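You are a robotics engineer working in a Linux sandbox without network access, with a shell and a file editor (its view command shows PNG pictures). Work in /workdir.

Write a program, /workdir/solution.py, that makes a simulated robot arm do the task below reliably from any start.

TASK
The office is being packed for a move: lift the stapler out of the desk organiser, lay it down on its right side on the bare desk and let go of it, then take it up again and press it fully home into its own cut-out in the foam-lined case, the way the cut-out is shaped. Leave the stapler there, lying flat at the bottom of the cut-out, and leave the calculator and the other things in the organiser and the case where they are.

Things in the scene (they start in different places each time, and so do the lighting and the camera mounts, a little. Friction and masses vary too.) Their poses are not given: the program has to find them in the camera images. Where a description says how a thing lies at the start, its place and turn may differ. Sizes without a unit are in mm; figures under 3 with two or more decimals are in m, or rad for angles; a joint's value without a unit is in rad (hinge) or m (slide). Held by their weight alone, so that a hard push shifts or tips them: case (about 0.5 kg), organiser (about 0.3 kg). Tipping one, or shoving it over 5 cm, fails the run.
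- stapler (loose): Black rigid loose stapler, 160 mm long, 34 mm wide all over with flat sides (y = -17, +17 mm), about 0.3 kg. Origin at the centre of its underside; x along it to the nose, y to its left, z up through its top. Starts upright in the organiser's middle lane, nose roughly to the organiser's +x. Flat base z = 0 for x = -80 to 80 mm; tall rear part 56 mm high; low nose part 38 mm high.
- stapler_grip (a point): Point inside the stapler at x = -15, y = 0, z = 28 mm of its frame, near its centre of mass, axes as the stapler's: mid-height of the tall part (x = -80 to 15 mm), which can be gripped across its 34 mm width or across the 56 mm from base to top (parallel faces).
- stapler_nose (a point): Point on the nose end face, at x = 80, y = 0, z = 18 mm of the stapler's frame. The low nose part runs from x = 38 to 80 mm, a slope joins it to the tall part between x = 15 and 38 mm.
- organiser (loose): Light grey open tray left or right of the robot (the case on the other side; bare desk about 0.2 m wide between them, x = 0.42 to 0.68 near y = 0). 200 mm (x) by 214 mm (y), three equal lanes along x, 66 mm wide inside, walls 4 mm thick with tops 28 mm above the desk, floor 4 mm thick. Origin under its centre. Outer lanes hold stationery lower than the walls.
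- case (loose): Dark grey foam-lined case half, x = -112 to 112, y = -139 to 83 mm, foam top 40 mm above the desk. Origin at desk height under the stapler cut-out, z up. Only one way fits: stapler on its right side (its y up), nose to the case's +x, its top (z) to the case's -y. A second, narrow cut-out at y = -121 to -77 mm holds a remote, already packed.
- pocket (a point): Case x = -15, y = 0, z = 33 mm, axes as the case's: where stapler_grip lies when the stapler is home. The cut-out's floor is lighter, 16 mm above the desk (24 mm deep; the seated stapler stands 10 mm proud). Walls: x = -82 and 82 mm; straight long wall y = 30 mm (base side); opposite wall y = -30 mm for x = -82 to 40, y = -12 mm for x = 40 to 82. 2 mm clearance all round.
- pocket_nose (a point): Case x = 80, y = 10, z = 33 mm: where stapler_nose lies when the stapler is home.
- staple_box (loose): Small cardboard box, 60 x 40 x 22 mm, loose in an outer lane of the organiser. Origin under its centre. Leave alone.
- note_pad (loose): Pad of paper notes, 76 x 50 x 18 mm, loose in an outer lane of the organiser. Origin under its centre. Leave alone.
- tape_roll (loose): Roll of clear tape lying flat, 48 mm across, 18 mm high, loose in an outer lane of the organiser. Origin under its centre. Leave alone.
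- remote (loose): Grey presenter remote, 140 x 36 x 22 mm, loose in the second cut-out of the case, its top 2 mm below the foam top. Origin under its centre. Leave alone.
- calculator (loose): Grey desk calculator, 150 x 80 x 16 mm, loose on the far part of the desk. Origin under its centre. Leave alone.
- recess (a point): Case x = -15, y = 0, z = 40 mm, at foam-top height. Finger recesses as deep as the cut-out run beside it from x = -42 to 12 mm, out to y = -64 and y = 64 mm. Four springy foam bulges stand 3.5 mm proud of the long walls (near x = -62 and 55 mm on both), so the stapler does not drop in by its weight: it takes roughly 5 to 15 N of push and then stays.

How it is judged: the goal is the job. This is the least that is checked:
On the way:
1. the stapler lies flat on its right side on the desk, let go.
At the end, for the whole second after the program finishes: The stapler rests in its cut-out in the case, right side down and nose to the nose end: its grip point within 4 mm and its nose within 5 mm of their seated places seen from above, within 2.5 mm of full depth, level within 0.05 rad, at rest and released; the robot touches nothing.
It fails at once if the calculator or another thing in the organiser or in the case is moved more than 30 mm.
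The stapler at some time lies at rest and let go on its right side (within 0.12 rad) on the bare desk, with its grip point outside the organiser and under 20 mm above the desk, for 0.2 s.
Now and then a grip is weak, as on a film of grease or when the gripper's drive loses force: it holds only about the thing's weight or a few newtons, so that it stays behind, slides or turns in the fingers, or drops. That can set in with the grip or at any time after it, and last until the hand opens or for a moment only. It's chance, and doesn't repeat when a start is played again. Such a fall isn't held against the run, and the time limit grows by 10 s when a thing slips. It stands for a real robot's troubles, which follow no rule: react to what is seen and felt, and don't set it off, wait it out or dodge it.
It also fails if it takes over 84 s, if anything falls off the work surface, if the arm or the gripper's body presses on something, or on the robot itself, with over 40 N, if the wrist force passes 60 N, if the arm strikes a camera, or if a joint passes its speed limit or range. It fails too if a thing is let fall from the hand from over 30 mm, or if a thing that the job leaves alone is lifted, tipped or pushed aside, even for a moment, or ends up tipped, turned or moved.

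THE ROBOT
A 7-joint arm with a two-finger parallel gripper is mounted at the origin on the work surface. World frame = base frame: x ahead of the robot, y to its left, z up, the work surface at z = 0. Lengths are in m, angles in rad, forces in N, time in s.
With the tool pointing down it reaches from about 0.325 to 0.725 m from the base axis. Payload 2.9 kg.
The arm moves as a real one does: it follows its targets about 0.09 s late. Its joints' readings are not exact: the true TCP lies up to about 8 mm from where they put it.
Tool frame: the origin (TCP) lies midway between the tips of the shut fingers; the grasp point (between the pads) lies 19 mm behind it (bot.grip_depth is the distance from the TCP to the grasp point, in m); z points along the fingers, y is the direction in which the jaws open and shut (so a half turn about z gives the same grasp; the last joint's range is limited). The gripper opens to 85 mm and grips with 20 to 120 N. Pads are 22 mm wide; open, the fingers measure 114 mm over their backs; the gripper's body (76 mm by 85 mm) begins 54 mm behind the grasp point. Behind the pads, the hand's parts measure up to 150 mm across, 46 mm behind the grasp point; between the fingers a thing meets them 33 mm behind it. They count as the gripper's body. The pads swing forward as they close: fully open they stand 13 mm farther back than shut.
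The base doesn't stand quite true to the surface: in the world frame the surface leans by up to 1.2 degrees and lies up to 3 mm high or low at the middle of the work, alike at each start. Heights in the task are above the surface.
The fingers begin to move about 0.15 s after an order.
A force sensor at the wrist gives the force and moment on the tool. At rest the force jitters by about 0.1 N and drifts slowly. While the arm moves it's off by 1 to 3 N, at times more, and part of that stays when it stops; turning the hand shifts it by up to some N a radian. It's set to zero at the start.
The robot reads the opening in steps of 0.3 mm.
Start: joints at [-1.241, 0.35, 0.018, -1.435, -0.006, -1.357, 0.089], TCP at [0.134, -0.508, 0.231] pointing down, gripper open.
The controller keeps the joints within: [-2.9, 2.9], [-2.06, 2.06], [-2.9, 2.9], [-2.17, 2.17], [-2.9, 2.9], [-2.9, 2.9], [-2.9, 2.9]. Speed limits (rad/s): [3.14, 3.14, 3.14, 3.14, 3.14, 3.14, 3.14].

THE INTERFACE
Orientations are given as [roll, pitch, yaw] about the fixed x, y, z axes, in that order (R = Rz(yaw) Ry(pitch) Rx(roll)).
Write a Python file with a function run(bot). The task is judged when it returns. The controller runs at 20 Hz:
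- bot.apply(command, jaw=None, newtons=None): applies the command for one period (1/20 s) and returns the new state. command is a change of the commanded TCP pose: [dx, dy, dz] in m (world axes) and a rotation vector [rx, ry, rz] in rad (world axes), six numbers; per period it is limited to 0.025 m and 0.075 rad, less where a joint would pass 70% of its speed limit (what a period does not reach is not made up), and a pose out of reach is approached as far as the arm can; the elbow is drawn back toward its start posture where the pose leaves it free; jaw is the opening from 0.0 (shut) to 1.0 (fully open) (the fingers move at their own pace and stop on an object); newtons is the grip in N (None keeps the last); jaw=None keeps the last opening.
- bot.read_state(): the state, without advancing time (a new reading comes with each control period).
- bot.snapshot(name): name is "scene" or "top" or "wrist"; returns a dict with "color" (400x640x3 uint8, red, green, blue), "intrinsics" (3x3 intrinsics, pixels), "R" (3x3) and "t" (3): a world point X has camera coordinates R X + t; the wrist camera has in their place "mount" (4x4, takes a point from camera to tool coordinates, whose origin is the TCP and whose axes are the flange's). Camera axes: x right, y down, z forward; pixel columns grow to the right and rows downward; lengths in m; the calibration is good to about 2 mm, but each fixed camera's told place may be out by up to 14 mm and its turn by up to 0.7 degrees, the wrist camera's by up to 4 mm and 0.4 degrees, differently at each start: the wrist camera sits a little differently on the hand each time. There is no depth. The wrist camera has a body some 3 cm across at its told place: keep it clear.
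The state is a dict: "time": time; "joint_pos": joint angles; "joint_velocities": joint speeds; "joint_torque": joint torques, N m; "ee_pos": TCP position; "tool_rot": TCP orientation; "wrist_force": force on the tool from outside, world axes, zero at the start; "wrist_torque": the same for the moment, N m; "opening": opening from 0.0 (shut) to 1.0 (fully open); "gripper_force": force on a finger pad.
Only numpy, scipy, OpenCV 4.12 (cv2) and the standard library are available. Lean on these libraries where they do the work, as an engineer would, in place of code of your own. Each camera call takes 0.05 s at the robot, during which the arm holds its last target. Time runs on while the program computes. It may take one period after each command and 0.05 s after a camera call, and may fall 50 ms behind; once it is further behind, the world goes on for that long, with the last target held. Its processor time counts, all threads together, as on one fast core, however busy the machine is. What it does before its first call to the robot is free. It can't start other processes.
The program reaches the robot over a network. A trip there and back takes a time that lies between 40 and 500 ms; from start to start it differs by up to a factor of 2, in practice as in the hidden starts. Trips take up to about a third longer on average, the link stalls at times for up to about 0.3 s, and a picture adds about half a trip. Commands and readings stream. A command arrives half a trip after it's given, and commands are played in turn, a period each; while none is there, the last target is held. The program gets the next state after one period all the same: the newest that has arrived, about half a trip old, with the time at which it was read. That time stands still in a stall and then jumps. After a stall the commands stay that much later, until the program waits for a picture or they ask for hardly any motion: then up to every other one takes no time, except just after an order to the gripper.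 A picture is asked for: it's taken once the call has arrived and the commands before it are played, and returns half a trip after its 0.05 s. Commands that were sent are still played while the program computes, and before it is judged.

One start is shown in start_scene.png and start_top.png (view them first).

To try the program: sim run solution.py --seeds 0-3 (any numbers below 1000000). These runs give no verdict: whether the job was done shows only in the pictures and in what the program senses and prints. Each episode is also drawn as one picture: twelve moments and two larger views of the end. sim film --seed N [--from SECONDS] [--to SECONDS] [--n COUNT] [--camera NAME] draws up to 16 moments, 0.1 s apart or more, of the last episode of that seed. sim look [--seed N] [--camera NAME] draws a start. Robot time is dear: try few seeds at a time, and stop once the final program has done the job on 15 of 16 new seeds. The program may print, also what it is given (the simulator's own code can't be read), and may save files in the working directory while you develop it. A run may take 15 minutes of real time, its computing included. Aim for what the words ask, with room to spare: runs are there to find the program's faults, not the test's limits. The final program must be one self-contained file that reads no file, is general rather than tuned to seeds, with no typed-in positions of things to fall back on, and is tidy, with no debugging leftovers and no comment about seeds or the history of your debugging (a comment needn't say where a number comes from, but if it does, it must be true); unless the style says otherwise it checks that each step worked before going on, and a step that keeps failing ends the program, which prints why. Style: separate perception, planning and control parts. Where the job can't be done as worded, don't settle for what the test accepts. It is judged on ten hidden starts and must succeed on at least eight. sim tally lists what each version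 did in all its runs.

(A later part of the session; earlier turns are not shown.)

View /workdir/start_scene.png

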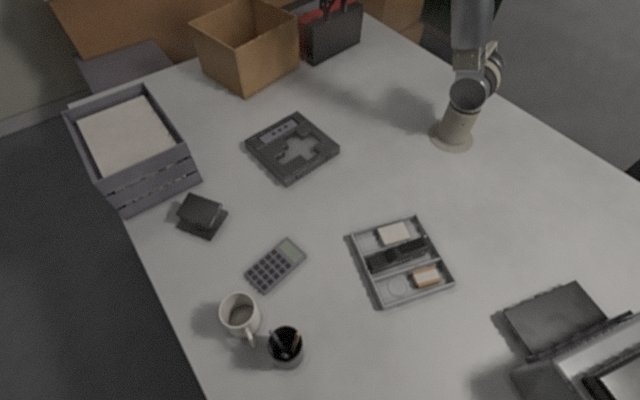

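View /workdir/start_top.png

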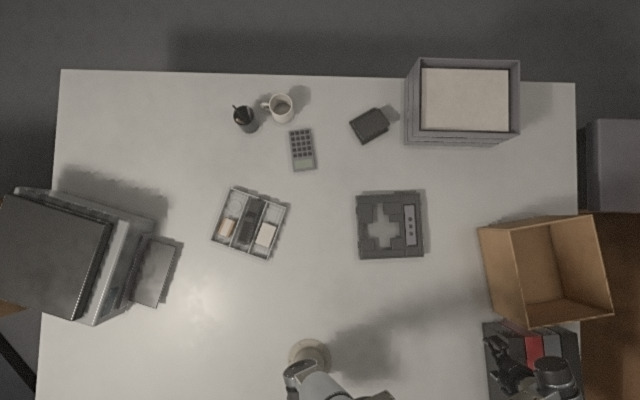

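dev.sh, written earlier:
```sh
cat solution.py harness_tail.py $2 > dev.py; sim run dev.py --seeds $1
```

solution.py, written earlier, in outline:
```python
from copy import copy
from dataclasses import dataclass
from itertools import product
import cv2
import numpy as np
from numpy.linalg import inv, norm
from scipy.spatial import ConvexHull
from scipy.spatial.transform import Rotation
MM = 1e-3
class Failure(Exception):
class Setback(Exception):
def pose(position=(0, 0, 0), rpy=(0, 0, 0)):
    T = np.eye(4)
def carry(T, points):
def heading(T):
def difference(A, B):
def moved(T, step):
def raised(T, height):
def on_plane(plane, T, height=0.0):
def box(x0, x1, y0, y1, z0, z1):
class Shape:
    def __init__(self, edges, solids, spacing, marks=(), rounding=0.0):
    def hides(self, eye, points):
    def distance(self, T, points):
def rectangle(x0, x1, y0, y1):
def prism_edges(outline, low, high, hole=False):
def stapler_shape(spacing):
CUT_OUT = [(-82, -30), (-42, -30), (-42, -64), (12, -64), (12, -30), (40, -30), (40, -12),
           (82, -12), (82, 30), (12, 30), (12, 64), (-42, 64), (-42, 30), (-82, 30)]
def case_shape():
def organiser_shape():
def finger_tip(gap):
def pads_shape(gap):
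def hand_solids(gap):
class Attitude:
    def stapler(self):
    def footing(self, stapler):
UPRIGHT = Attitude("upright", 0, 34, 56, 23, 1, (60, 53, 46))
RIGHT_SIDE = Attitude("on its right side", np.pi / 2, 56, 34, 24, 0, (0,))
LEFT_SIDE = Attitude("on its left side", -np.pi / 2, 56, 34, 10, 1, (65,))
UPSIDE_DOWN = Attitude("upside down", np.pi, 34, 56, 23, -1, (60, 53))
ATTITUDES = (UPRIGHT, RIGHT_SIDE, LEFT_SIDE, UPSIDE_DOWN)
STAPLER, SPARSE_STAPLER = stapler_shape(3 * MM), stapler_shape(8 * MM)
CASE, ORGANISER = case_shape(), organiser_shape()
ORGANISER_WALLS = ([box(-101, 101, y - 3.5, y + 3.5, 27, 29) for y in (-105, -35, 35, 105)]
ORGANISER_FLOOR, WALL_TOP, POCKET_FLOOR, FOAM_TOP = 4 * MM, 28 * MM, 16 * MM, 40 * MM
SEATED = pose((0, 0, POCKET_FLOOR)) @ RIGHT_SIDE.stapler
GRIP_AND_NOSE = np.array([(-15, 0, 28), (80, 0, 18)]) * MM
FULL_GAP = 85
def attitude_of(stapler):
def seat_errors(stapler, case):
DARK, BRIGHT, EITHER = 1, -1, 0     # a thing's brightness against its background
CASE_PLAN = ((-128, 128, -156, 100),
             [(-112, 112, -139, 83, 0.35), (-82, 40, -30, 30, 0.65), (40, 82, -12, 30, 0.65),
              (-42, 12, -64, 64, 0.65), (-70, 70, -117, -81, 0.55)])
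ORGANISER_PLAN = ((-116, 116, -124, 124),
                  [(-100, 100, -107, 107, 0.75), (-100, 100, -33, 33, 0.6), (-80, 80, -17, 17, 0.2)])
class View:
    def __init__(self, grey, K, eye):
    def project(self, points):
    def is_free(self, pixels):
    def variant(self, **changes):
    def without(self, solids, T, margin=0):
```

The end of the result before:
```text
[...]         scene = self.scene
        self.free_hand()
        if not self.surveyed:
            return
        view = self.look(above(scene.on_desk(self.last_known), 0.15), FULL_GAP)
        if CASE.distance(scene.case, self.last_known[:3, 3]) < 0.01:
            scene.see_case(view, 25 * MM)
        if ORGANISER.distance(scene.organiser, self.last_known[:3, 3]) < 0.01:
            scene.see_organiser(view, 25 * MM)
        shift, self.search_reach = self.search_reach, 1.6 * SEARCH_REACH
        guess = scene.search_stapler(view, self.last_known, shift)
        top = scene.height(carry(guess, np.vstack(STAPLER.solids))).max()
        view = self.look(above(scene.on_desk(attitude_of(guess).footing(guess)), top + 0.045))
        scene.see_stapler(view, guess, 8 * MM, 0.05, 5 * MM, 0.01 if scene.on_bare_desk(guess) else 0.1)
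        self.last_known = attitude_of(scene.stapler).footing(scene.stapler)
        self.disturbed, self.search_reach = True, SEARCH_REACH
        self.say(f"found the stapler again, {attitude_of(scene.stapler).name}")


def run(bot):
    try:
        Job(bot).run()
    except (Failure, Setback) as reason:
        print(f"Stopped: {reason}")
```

```bash
cd /workdir && (python3 -m pyflakes solution.py 2>&1 | head); awk 'length>120{print FILENAME": "FNR": "length}' solution.py; grep -n -i "seed\|debug\|open(" solution.py; md5sum solution.py; time sim run solution.py --seeds 100-103
```

```text
c62b45f9b53cd9055ee7c58de57691eb  solution.py
seed 100: ran (47.65 s, 0.56 s of it while the program computed)
  peaks (forces smoothed over 0.04 s; joint_speed as a share of its limit): {'wrist_N': 27.39, 'joint_speed': 0.52}
  printed:
     24.4 s  the stapler lies on its right side on the bare desk, let go
     46.3 s  the stapler is home: +0.8 mm from full depth by touch, 1.6 mm aside, 0.008 rad of tilt
seed 101: ran (47.71 s, 0.6 s of it while the program computed)
  peaks (forces smoothed over 0.04 s; joint_speed as a share of its limit): {'wrist_N': 26.97, 'joint_speed': 0.49}
  printed:
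     24.0 s  the stapler lies on its right side on the bare desk, let go
     46.3 s  the stapler is home: +1.7 mm from full depth by touch, 1.7 mm aside, 0.010 rad of tilt
seed 102: ran (47.8 s, 0.58 s of it while the program computed)
  peaks (forces smoothed over 0.04 s; joint_speed as a share of its limit): {'wrist_N': 26.41, 'joint_speed': 0.4}
  printed:
     25.4 s  the stapler lies on its right side on the bare desk, let go
     46.4 s  the stapler is home: +1.1 mm from full depth by touch, 1.9 mm aside, 0.002 rad of tilt
seed 103: ran (12.77 s, 0.31 s of it while the program computed)
  peaks (forces smoothed over 0.04 s; joint_speed as a share of its limit): {'wrist_N': 4.77, 'joint_speed': 0.25}
  printed:
    Stopped: there is no room on the desk to lay the stapler down
seed 100 drawn, picture: /workdir/pics/film_39_100.png
seed 101 drawn, picture: /workdir/pics/film_39_101.png
seed 102 drawn, picture: /workdir/pics/film_39_102.png
seed 103 drawn, picture: /workdir/pics/film_39_103.png
4 run

real	1m0.896s
user	0m0.034s
sys	0m0.004s
```

View /workdir/pics/film_39_103.png

```bash
cd /workdir && cat dev.sh; cat h*.py | head -120; ls; sim look --seed 103 --camera top
```

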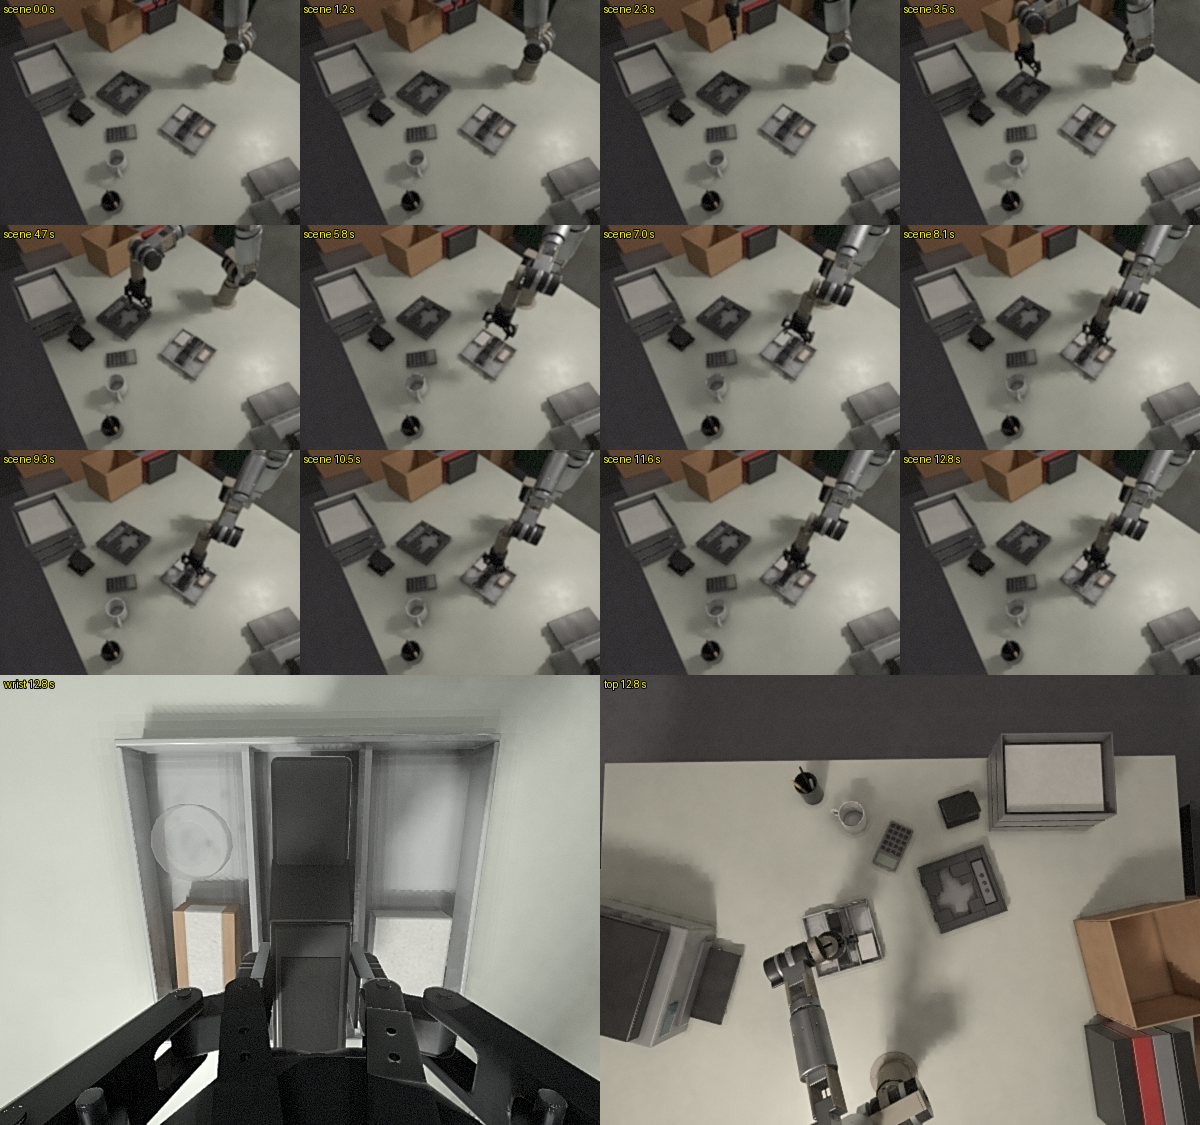

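```text
cat solution.py harness_tail.py $2 > dev.py; sim run dev.py --seeds $1
# test only: open the jaws briefly some time after the n-th firm grip
_st=dict(n=0,t=None,done=False,jaw=1)
_g=Arm.grip
def _grip(self,w):
    _g(self,w);_st['n']+=1
Arm.grip=_grip
_ap=_Bot.apply
def _apply(s,c,jaw=None,newtons=None):
    S=s.b.read_state()
    if not _st['done'] and _st['n']==_N:
        if _st['t'] is None:
            _st.setdefault('p0',S['ee_pos'].copy())
            if _COND(S,_st['p0']): _st['t']=0;_st['w']=S['opening'];print('INJECT',S['time'],S['ee_pos']*1e3)
        if _st['t'] is not None:
            _st['t']+=1;jaw=_st['w']+.05 if _st['t']<5 else 0
            _st['done']=_st['t']>=5
    return _ap(s,c,jaw,newtons)
_Bot.apply=_apply
_N=1;_COND=lambda S,p:norm((S['ee_pos']-p)[:2])>.008 and S['ee_pos'][2]-p[2]>.03
# test only: open the jaws briefly some time after the n-th firm grip
_st=dict(n=0,t=None,done=False,jaw=1)
_g=Arm.grip
def _grip(self,w):
    _g(self,w);_st['n']+=1
Arm.grip=_grip
_ap=_Bot.apply
def _apply(s,c,jaw=None,newtons=None):
    S=s.b.read_state()
    if not _st['done'] and _st['n']==_N:
        if _st['t'] is None and len(_REC['pics'])>=_NP:
            _st.setdefault('p0',S['ee_pos'].copy())
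            if _COND(S,_st['p0']): _st['t']=0;_st['w']=S['opening'];print('INJECT',S['time'],S['ee_pos']*1e3)
        if _st['t'] is not None:
            _st['t']+=1;jaw=_st['w']+.05 if _st['t']<5 else 0
            _st['done']=_st['t']>=5
    return _ap(s,c,jaw,newtons)
_Bot.apply=_apply
_NP=6;_N=1;_COND=lambda S,p:True
# test only: open the jaws briefly some time after the n-th firm grip
_st=dict(n=0,t=None,done=False,jaw=1)
_g=Arm.grip
def _grip(self,w):
    _g(self,w);_st['n']+=1
Arm.grip=_grip
_ap=_Bot.apply
def _apply(s,c,jaw=None,newtons=None):
    S=s.b.read_state()
    if not _st['done'] and _st['n']==_N:
        if _st['t'] is None and len(_REC['pics'])>=_NP:
            _st.setdefault('p0',S['ee_pos'].copy())
            if _COND(S,_st['p0']): _st['t']=0;_st['w']=S['opening'];print('INJECT',S['time'],S['ee_pos']*1e3)
        if _st['t'] is not None:
            _st['t']+=1;jaw=_st['w']+.05 if _st['t']<5 else 0
            _st['done']=_st['t']>=5
    return _ap(s,c,jaw,newtons)
_Bot.apply=_apply
_NP=0;_N=1;_COND=lambda S,p:abs(abs(S['tool_rot'][0])-np.pi)>.15
# test only: open the jaws briefly some time after the n-th firm grip
_st=dict(n=0,t=None,done=False,jaw=1)
_g=Arm.grip
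def _grip(self,w):
    _g(self,w);_st['n']+=1
Arm.grip=_grip
_ap=_Bot.apply
def _apply(s,c,jaw=None,newtons=None):
    S=s.b.read_state()
    if not _st['done'] and _st['n']==_N:
        if _st['t'] is None and len(_REC['pics'])>=_NP:
            _st.setdefault('p0',S['ee_pos'].copy())
            if _COND(S,_st['p0']): _st['t']=0;_st['w']=S['opening'];print('INJECT',S['time'],S['ee_pos']*1e3)
        if _st['t'] is not None:
            _st['t']+=1;jaw=_st['w']+.05 if _st['t']<5 else 0
            _st['done']=_st['t']>=5
    return _ap(s,c,jaw,newtons)
_Bot.apply=_apply
_NP=0;_N=2;_COND=lambda S,p:norm((S['ee_pos']-p)[:2])>.05
# test only: open the jaws briefly some time after the n-th firm grip
_st=dict(n=0,t=None,done=False,jaw=1)
_g=Arm.grip
def _grip(self,w):
    _g(self,w);_st['n']+=1
Arm.grip=_grip
_ap=_Bot.apply
def _apply(s,c,jaw=None,newtons=None):
    S=s.b.read_state()
    if not _st['done'] and _st['n']==_N:
        if _st['t'] is None and len(_REC['pics'])>=_NP:
            _st.setdefault('p0',S['ee_pos'].copy())
            if _COND(S,_st['p0']): _st['t']=0;_st['w']=S['opening'];print('INJECT',S['time'],S['ee_pos']*1e3)
        if _st['t'] is not None:
            _st['t']+=1;jaw=_st['w']+.05 if _st['t']<5 else 0
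            _st['done']=_st['t']>=5
    return _ap(s,c,jaw,newtons)
_Bot.apply=_apply
_NP=0;_N=2;_COND=lambda S,p:norm((S['ee_pos']-p)[:2])>.15 and S['ee_pos'][2]<.046
_p=Arm.push
def _push(self,start,d,travel,force,*a):
    if self.holding==56 and force>20: travel=.006;print('INJECT short push')
    return _p(self,start,d,travel,force,*a)
Arm.push=_push
_pg=plan_grasp;_c=[0]
def plan_grasp(scene):
    _c[0]+=1
    return None if _c[0]==2 else _pg(scene)
# test only: open the jaws briefly some time after the n-th firm grip
_st=dict(n=0,t=None,done=False,jaw=1)
_g=Arm.grip
def _grip(self,w):
    _g(self,w);_st['n']+=1
Arm.grip=_grip
_ap=_Bot.apply
def _apply(s,c,jaw=None,newtons=None):
    S=s.b.read_state()
    if not _st['done'] and _st['n']==_N:
        if _st['t'] is None and len(_REC['pics'])>=_NP:
            _st.setdefault('p0',S['ee_pos'].copy())
            if _COND(S,_st['p0']): _st['t']=0;_st['w']=S['opening'];print('INJECT',S['time'],S['ee_pos']*1e3)
        if _st['t'] is not None:
            _st['t']+=1;jaw=_st['w']+.05 if _st['t']<5 else 0
            _st['done']=_st['t']>=5
data
dev.py
dev.sh
ed.py
ex1.py
ex2.py
ex3.py
h1.py
h2.py
h3.py
h4.py
h5.py
h6.py
h7.py
h_drop.py
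h_truth.py
harness_tail.py
m.png
m2.png
ov.py
ov2.py
perc.py
pics
solution.py
start_scene.png
start_top.png
t1.py
t2.py
t3.py
t4.py
t5.py
t6.py
t7.py
t8.py
t9.sh
tr.py
v1.py
v2.py
picture: /workdir/pics/look_26.png
```

```bash
cd /workdir && cat harness_tail.py; cat > h8.py <<'E'
_pl=plan_lay_down
def plan_lay_down(scene,held,att):
    import pickle
    d=dict(case=scene.case,org=scene.organiser,desk=scene.desk,plain=scene.plain,K=scene.overhead.K,eye=scene.overhead.eye,grey=scene.overhead.grey,held=held)
    pickle.dump(d,open('data/plan103.pk','wb'))
    return _pl(scene,held,att)
E
sh dev.sh 103 h8.py
```

View /workdir/pics/look_26.png

```text


# ---- development harness (appended to a copy of the program)
import pickle as _pk, os as _os
np.set_printoptions(precision=1, suppress=True, linewidth=170)
_REC = dict(pics=[], states=[], fits=[])
def _show(T): return np.r_[T[:3,3]*1e3,np.degrees(Rotation.from_matrix(T[:3,:3]).as_euler('xyz'))]
class _Bot:
    def __init__(s, b): s.b=b
    def read_state(s): return s.b.read_state()
    def apply(s, c, jaw=None, newtons=None):
        st=s.b.apply(c, jaw=jaw, newtons=newtons); _REC['states'].append((np.array(c),jaw,st)); return st
    def snapshot(s, n):
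        im=s.b.snapshot(n); _REC['pics'].append((n,im,s.b.read_state())); return im
_depth=[0]
def _wrap(f):
    def g(view, shape, *a, **k):
        _depth[0]+=1; r=f(view, shape, *a, **k); _depth[0]-=1
        if _depth[0]==0:
            nm={id(STAPLER):'STAPLER',id(CASE):'CASE',id(ORGANISER):'ORGANISER'}.get(id(shape),'pads')
            _REC['fits'].append((len(_REC['pics'])-1,nm,view.eye,np.packbits(view.free),r.pose,a,r.score,r.support))
            if len(_REC['fits'])<400 and not _QUIET[0] and len(_REC["pics"])>2: print(f"      [{len(_REC['pics'])-1} t={_REC['pics'][-1][2]['time']:.1f}] {f.__name__} {nm} {_show(r.pose)} {r.score:.2f} {r.support:.2f}")
        return r
    return g
_QUIET=[False]
locate=_wrap(locate); refine=_wrap(refine)
_run=run
def run(bot):
    try: _run(_Bot(bot))
    finally:
        import time as _t
        fn=f"data/r_{int(_t.time()*10)%1000000}.pk"; _pk.dump(_REC,open(fn,'wb')); print(fn)
_ss=Scene.search_stapler
def _search(self,view,near,sh):
    _depth[0]+=1;r=_ss(self,view,near,sh);_depth[0]-=1
    _REC['fits'].append((len(_REC['pics'])-1,'STAPLER',view.eye,np.packbits(view.free),r,(0,0,0,0,0),0,0));print('      search',_show(near),_show(r))
    _REC.setdefault('search',[]).append((len(_REC['pics'])-1,near,{k:v for k,v in self.__dict__.items() if k in('case','organiser','desk','mount')}));return r
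Scene.search_stapler=_search
_sh=Scene.see_held
def _held(self,view,held):
    _depth[0]+=1;r=_sh(self,view,held);f=refine(view.variant(eye=self.mount),STAPLER,held if r is None else r,held if r is None else r,[1e-5]*6,EITHER,(2,));_depth[0]-=1
    _REC['fits'].append((len(_REC['pics'])-1,'STAPLER',self.mount,np.packbits(view.free),f.pose,(0,0,0,0,0),0,0))
    print(f"      [{len(_REC['pics'])-1} t={_REC['pics'][-1][2]['time']:.1f}] held",None if r is None else difference(r,held)*1e3,f"{f.score:.2f} {f.support:.2f}");return r
Scene.see_held=_held
seed 103: ran (12.85 s, 0.33 s of it while the program computed)
  peaks (forces smoothed over 0.04 s; joint_speed as a share of its limit): {'wrist_N': 4.93, 'joint_speed': 0.25}
  printed:
          [2 t=3.9] locate CASE [ 577.1 -189.9   -4.8    0.5    0.7   18.9] 0.72 0.81
          [3 t=6.3] locate ORGANISER [431.4 163.6   0.5   0.2   0.9  15.8] 0.83 0.99
          [4 t=7.5] locate ORGANISER [432.  162.9  -0.    0.2   0.9  15.6] 0.80 0.98
          [4 t=7.5] locate STAPLER [430.5 162.2   3.3   0.2   0.9  14.8] 0.76 0.96
          [5 t=11.4] held [ 1.7  0.1 -0.   0.1 -3.1  2.1] 0.67 0.76
    Stopped: there is no room on the desk to lay the stapler down
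    data/r_279095.pk
seed 103 drawn, picture: /workdir/pics/film_40_103.png
1 run
```

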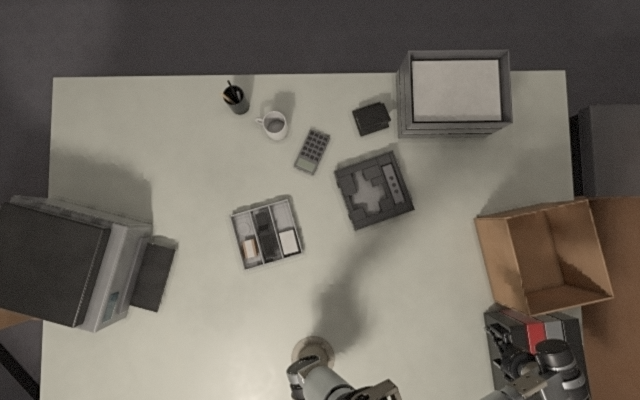

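```bash
cd /workdir && cat > t10.py <<'E'
import pickle,sys,numpy as np,cv2
import solution as S
from solution import *
d=pickle.load(open('data/plan103.pk','rb'))
sc=Scene.__new__(Scene);sc.case,sc.organiser,sc.desk,sc.plain=d['case'],d['org'],d['desk'],d['plain'];sc.overhead=View(d['grey'],d['K'],d['eye']);held=d['held']
att=UPRIGHT;side=1
standing = pose((0, side * att.width / 2 * MM, 0)) @ att.stapler
withdraw = np.array([0, -side * WITHDRAW, 0])
flank = np.array([(x, side * y, z) for x in (-35, 0, 35) for y, z in ((35, 0), (55, -50), (72, -75), (75, -100), (45, -140), (50, -200))]) * MM
footprint = np.array(list(product(np.linspace(-85, 85, 8), np.array([-58, 0, 58]) - 28 * side, [20]))) * MM
offsets = np.array(list(product(np.arange(-0.22, 0.121, 0.01), np.arange(-0.25, 0.251, 0.01), np.linspace(-1.2, 1.2, 17))))
pivots = np.tile(np.eye(4), (len(offsets), 1, 1));pivots[:, :2, 3] = offsets[:, :2]
pivots[:, :3, :3] = Rotation.from_euler("z", offsets[:, 2]).as_matrix()
pivots = sc.on_desk(pose((*BARE_DESK, 0))) @ pivots
np.set_printoptions(precision=3,suppress=True,linewidth=160)
for tilt in np.radians((60,53,46)):
    tilted = pose(rpy=(side * tilt, 0, 0)) @ standing
    hand = carry(tilted @ inv(held), flank)
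    print((hand[6:12]*1e3).round())
    points = np.vstack([footprint, hand, hand + withdraw])
    R=[]
    for pv in np.array_split(pivots,10):
        world = points @ pv[:, :3, :3].transpose(0, 2, 1) + pv[:, None, :3, 3]
        R.append(np.min([CASE.distance(sc.case, world), ORGANISER.distance(sc.organiser, world), sc.clutter_distance(world) - 0.025], axis=2))
    r=np.hstack(R);wr=norm((pivots @ np.r_[carry(tilted @ inv(held), WRIST), 1])[:,:2],axis=1)
    room=r.min(0);room[wr<.41]=-1
    for nm,m in (('all',room>-1),('cur',(abs(offsets[:,2])<.61)&(offsets[:,0]>-.171)&(offsets[:,0]<.041)&(abs(offsets[:,1])<.151))):
        for i in np.argsort(-np.where(m,room,-1))[:4]: print(np.degrees(tilt),nm,offsets[i],r[:,i],wr[i])
cv2.imwrite('m.png',cv2.resize(np.dstack([d['grey'],d['grey'],np.where(d['plain']<.025,255,d['grey'])]).astype(np.uint8),None,fx=2,fy=2))
E
python3 t10.py
```

View /workdir/m.png

```text
[[ -14.  -37.    0.]
 [ -14.  -90.    8.]
 [ -14. -120.    6.]
 [ -14. -143.   16.]
 [ -14. -163.   62.]
 [ -14. -217.   88.]]
59.99999999999999 all [-0.22 -0.25 -0.9 ] [0.085 0.208 0.098] 0.4374702142513476
59.99999999999999 all [-0.22 -0.24 -0.9 ] [0.081 0.198 0.088] 0.4276655305006604
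59.99999999999999 all [-0.22 -0.23 -0.9 ] [0.078 0.189 0.078] 0.41787009612751425
59.99999999999999 all [-0.21 -0.25 -0.9 ] [0.075 0.205 0.1  ] 0.43952234162284454
59.99999999999999 cur [-0.16 -0.02  0.  ] [0.029 0.026 0.025] 0.4994929799821887
59.99999999999999 cur [-0.15 -0.02  0.  ] [0.023 0.023 0.035] 0.5071076992072628
59.99999999999999 cur [-0.17 -0.03  0.15] [0.025 0.035 0.022] 0.532564953692671
59.99999999999999 cur [-0.17 -0.02  0.15] [0.024 0.025 0.021] 0.5263337826605684
[[ -14.  -36.    5.]
 [ -14.  -88.   19.]
 [ -14. -119.   21.]
 [ -14. -140.   33.]
 [ -14. -154.   81.]
 [ -14. -205.  113.]]
53.0 all [-0.22 -0.25 -0.9 ] [0.085 0.208 0.098] 0.4264827037292023
53.0 all [-0.22 -0.24 -0.9 ] [0.081 0.198 0.088] 0.41680461021638265
53.0 all [-0.21 -0.25 -0.9 ] [0.075 0.205 0.1  ] 0.4290783268786483
53.0 all [-0.22 -0.25 -0.75] [0.075 0.217 0.102] 0.46466622546105374
53.0 cur [-0.16 -0.02  0.  ] [0.029 0.026 0.025] 0.48341131285804084
53.0 cur [-0.15 -0.02  0.  ] [0.023 0.023 0.035] 0.4912871918481163
53.0 cur [-0.17 -0.03  0.15] [0.025 0.035 0.022] 0.5141616745285942
53.0 cur [-0.17 -0.02  0.15] [0.024 0.025 0.021] 0.5082095176171997
[[ -14.  -36.    9.]
 [ -14.  -85.   30.]
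 [ -14. -115.   35.]
 [ -14. -135.   50.]
 [ -14. -143.   99.]
 [ -14. -190.  138.]]
46.0 all [-0.22 -0.25 -0.9 ] [0.085 0.208 0.098] 0.415402556390297
46.0 all [-0.21 -0.25 -0.9 ] [0.075 0.205 0.1  ] 0.4186466477058056
46.0 all [-0.22 -0.25 -0.75] [0.075 0.217 0.102] 0.4504319827529823
46.0 all [-0.22 -0.24 -0.75] [0.072 0.208 0.091] 0.4410478824540628
46.0 cur [-0.16 -0.02  0.  ] [0.029 0.026 0.025] 0.46573575454947674
46.0 cur [-0.15 -0.02  0.  ] [0.023 0.023 0.035] 0.47391656970645685
46.0 cur [-0.17 -0.03  0.15] [0.025 0.035 0.022] 0.4935171267209556
46.0 cur [-0.17 -0.02  0.15] [0.026 0.025 0.021] 0.487923467709231
```

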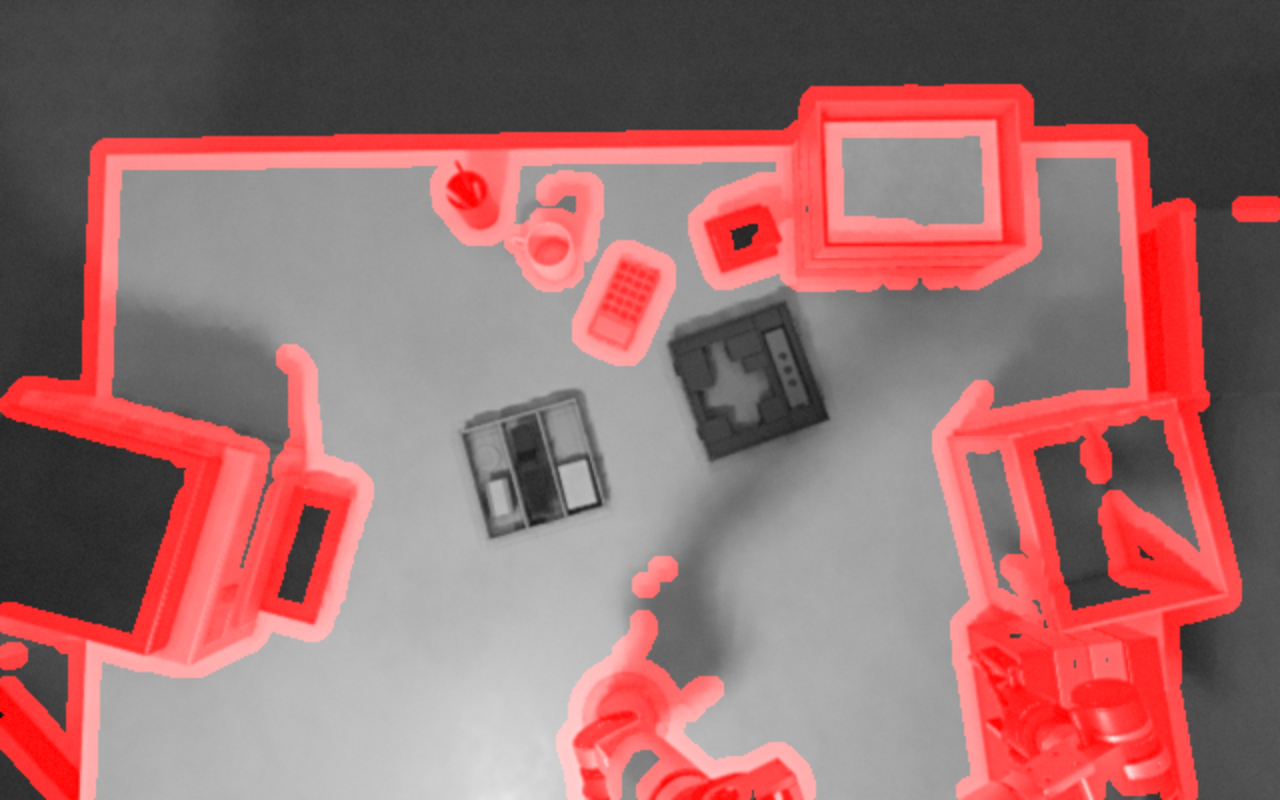

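```bash
cd /workdir && mkdir -p looks && for s in $(seq 200 259); do p=$(sim look --seed $s --camera top | awk '{print $2}'); cp $p looks/$s.png; done; ls looks | wc -l; cat ed.py; python3 - <<'E'
import pickle,numpy as np
from solution import *
d=pickle.load(open('data/plan103.pk','rb'));v=View(d['grey'],d['K'],d['eye']);g=norm(v.gradient,axis=2)
print('shadow',g[275:325,310:345].max(),'calc',np.quantile(g[128:176,292:332],[.5,.8,.95,1]),'bare',g[280:330,200:280].max())
E
```

```text
60
s=open('solution.py').read()
def rep(a,b):
    global s
    assert s.count(a)==1,(s.count(a),a)
    s=s.replace(a,b)
def between(a,b,new):
    global s
    i=s.index(a);j=s.index(b,i) if b else len(s);s=s[:i]+new+s[j:]
def save(): open('solution.py','w').write(s)
shadow 0.33783525 calc [0.29386903 0.57847328 0.88131504 1.26792169] bare 0.047344092
```

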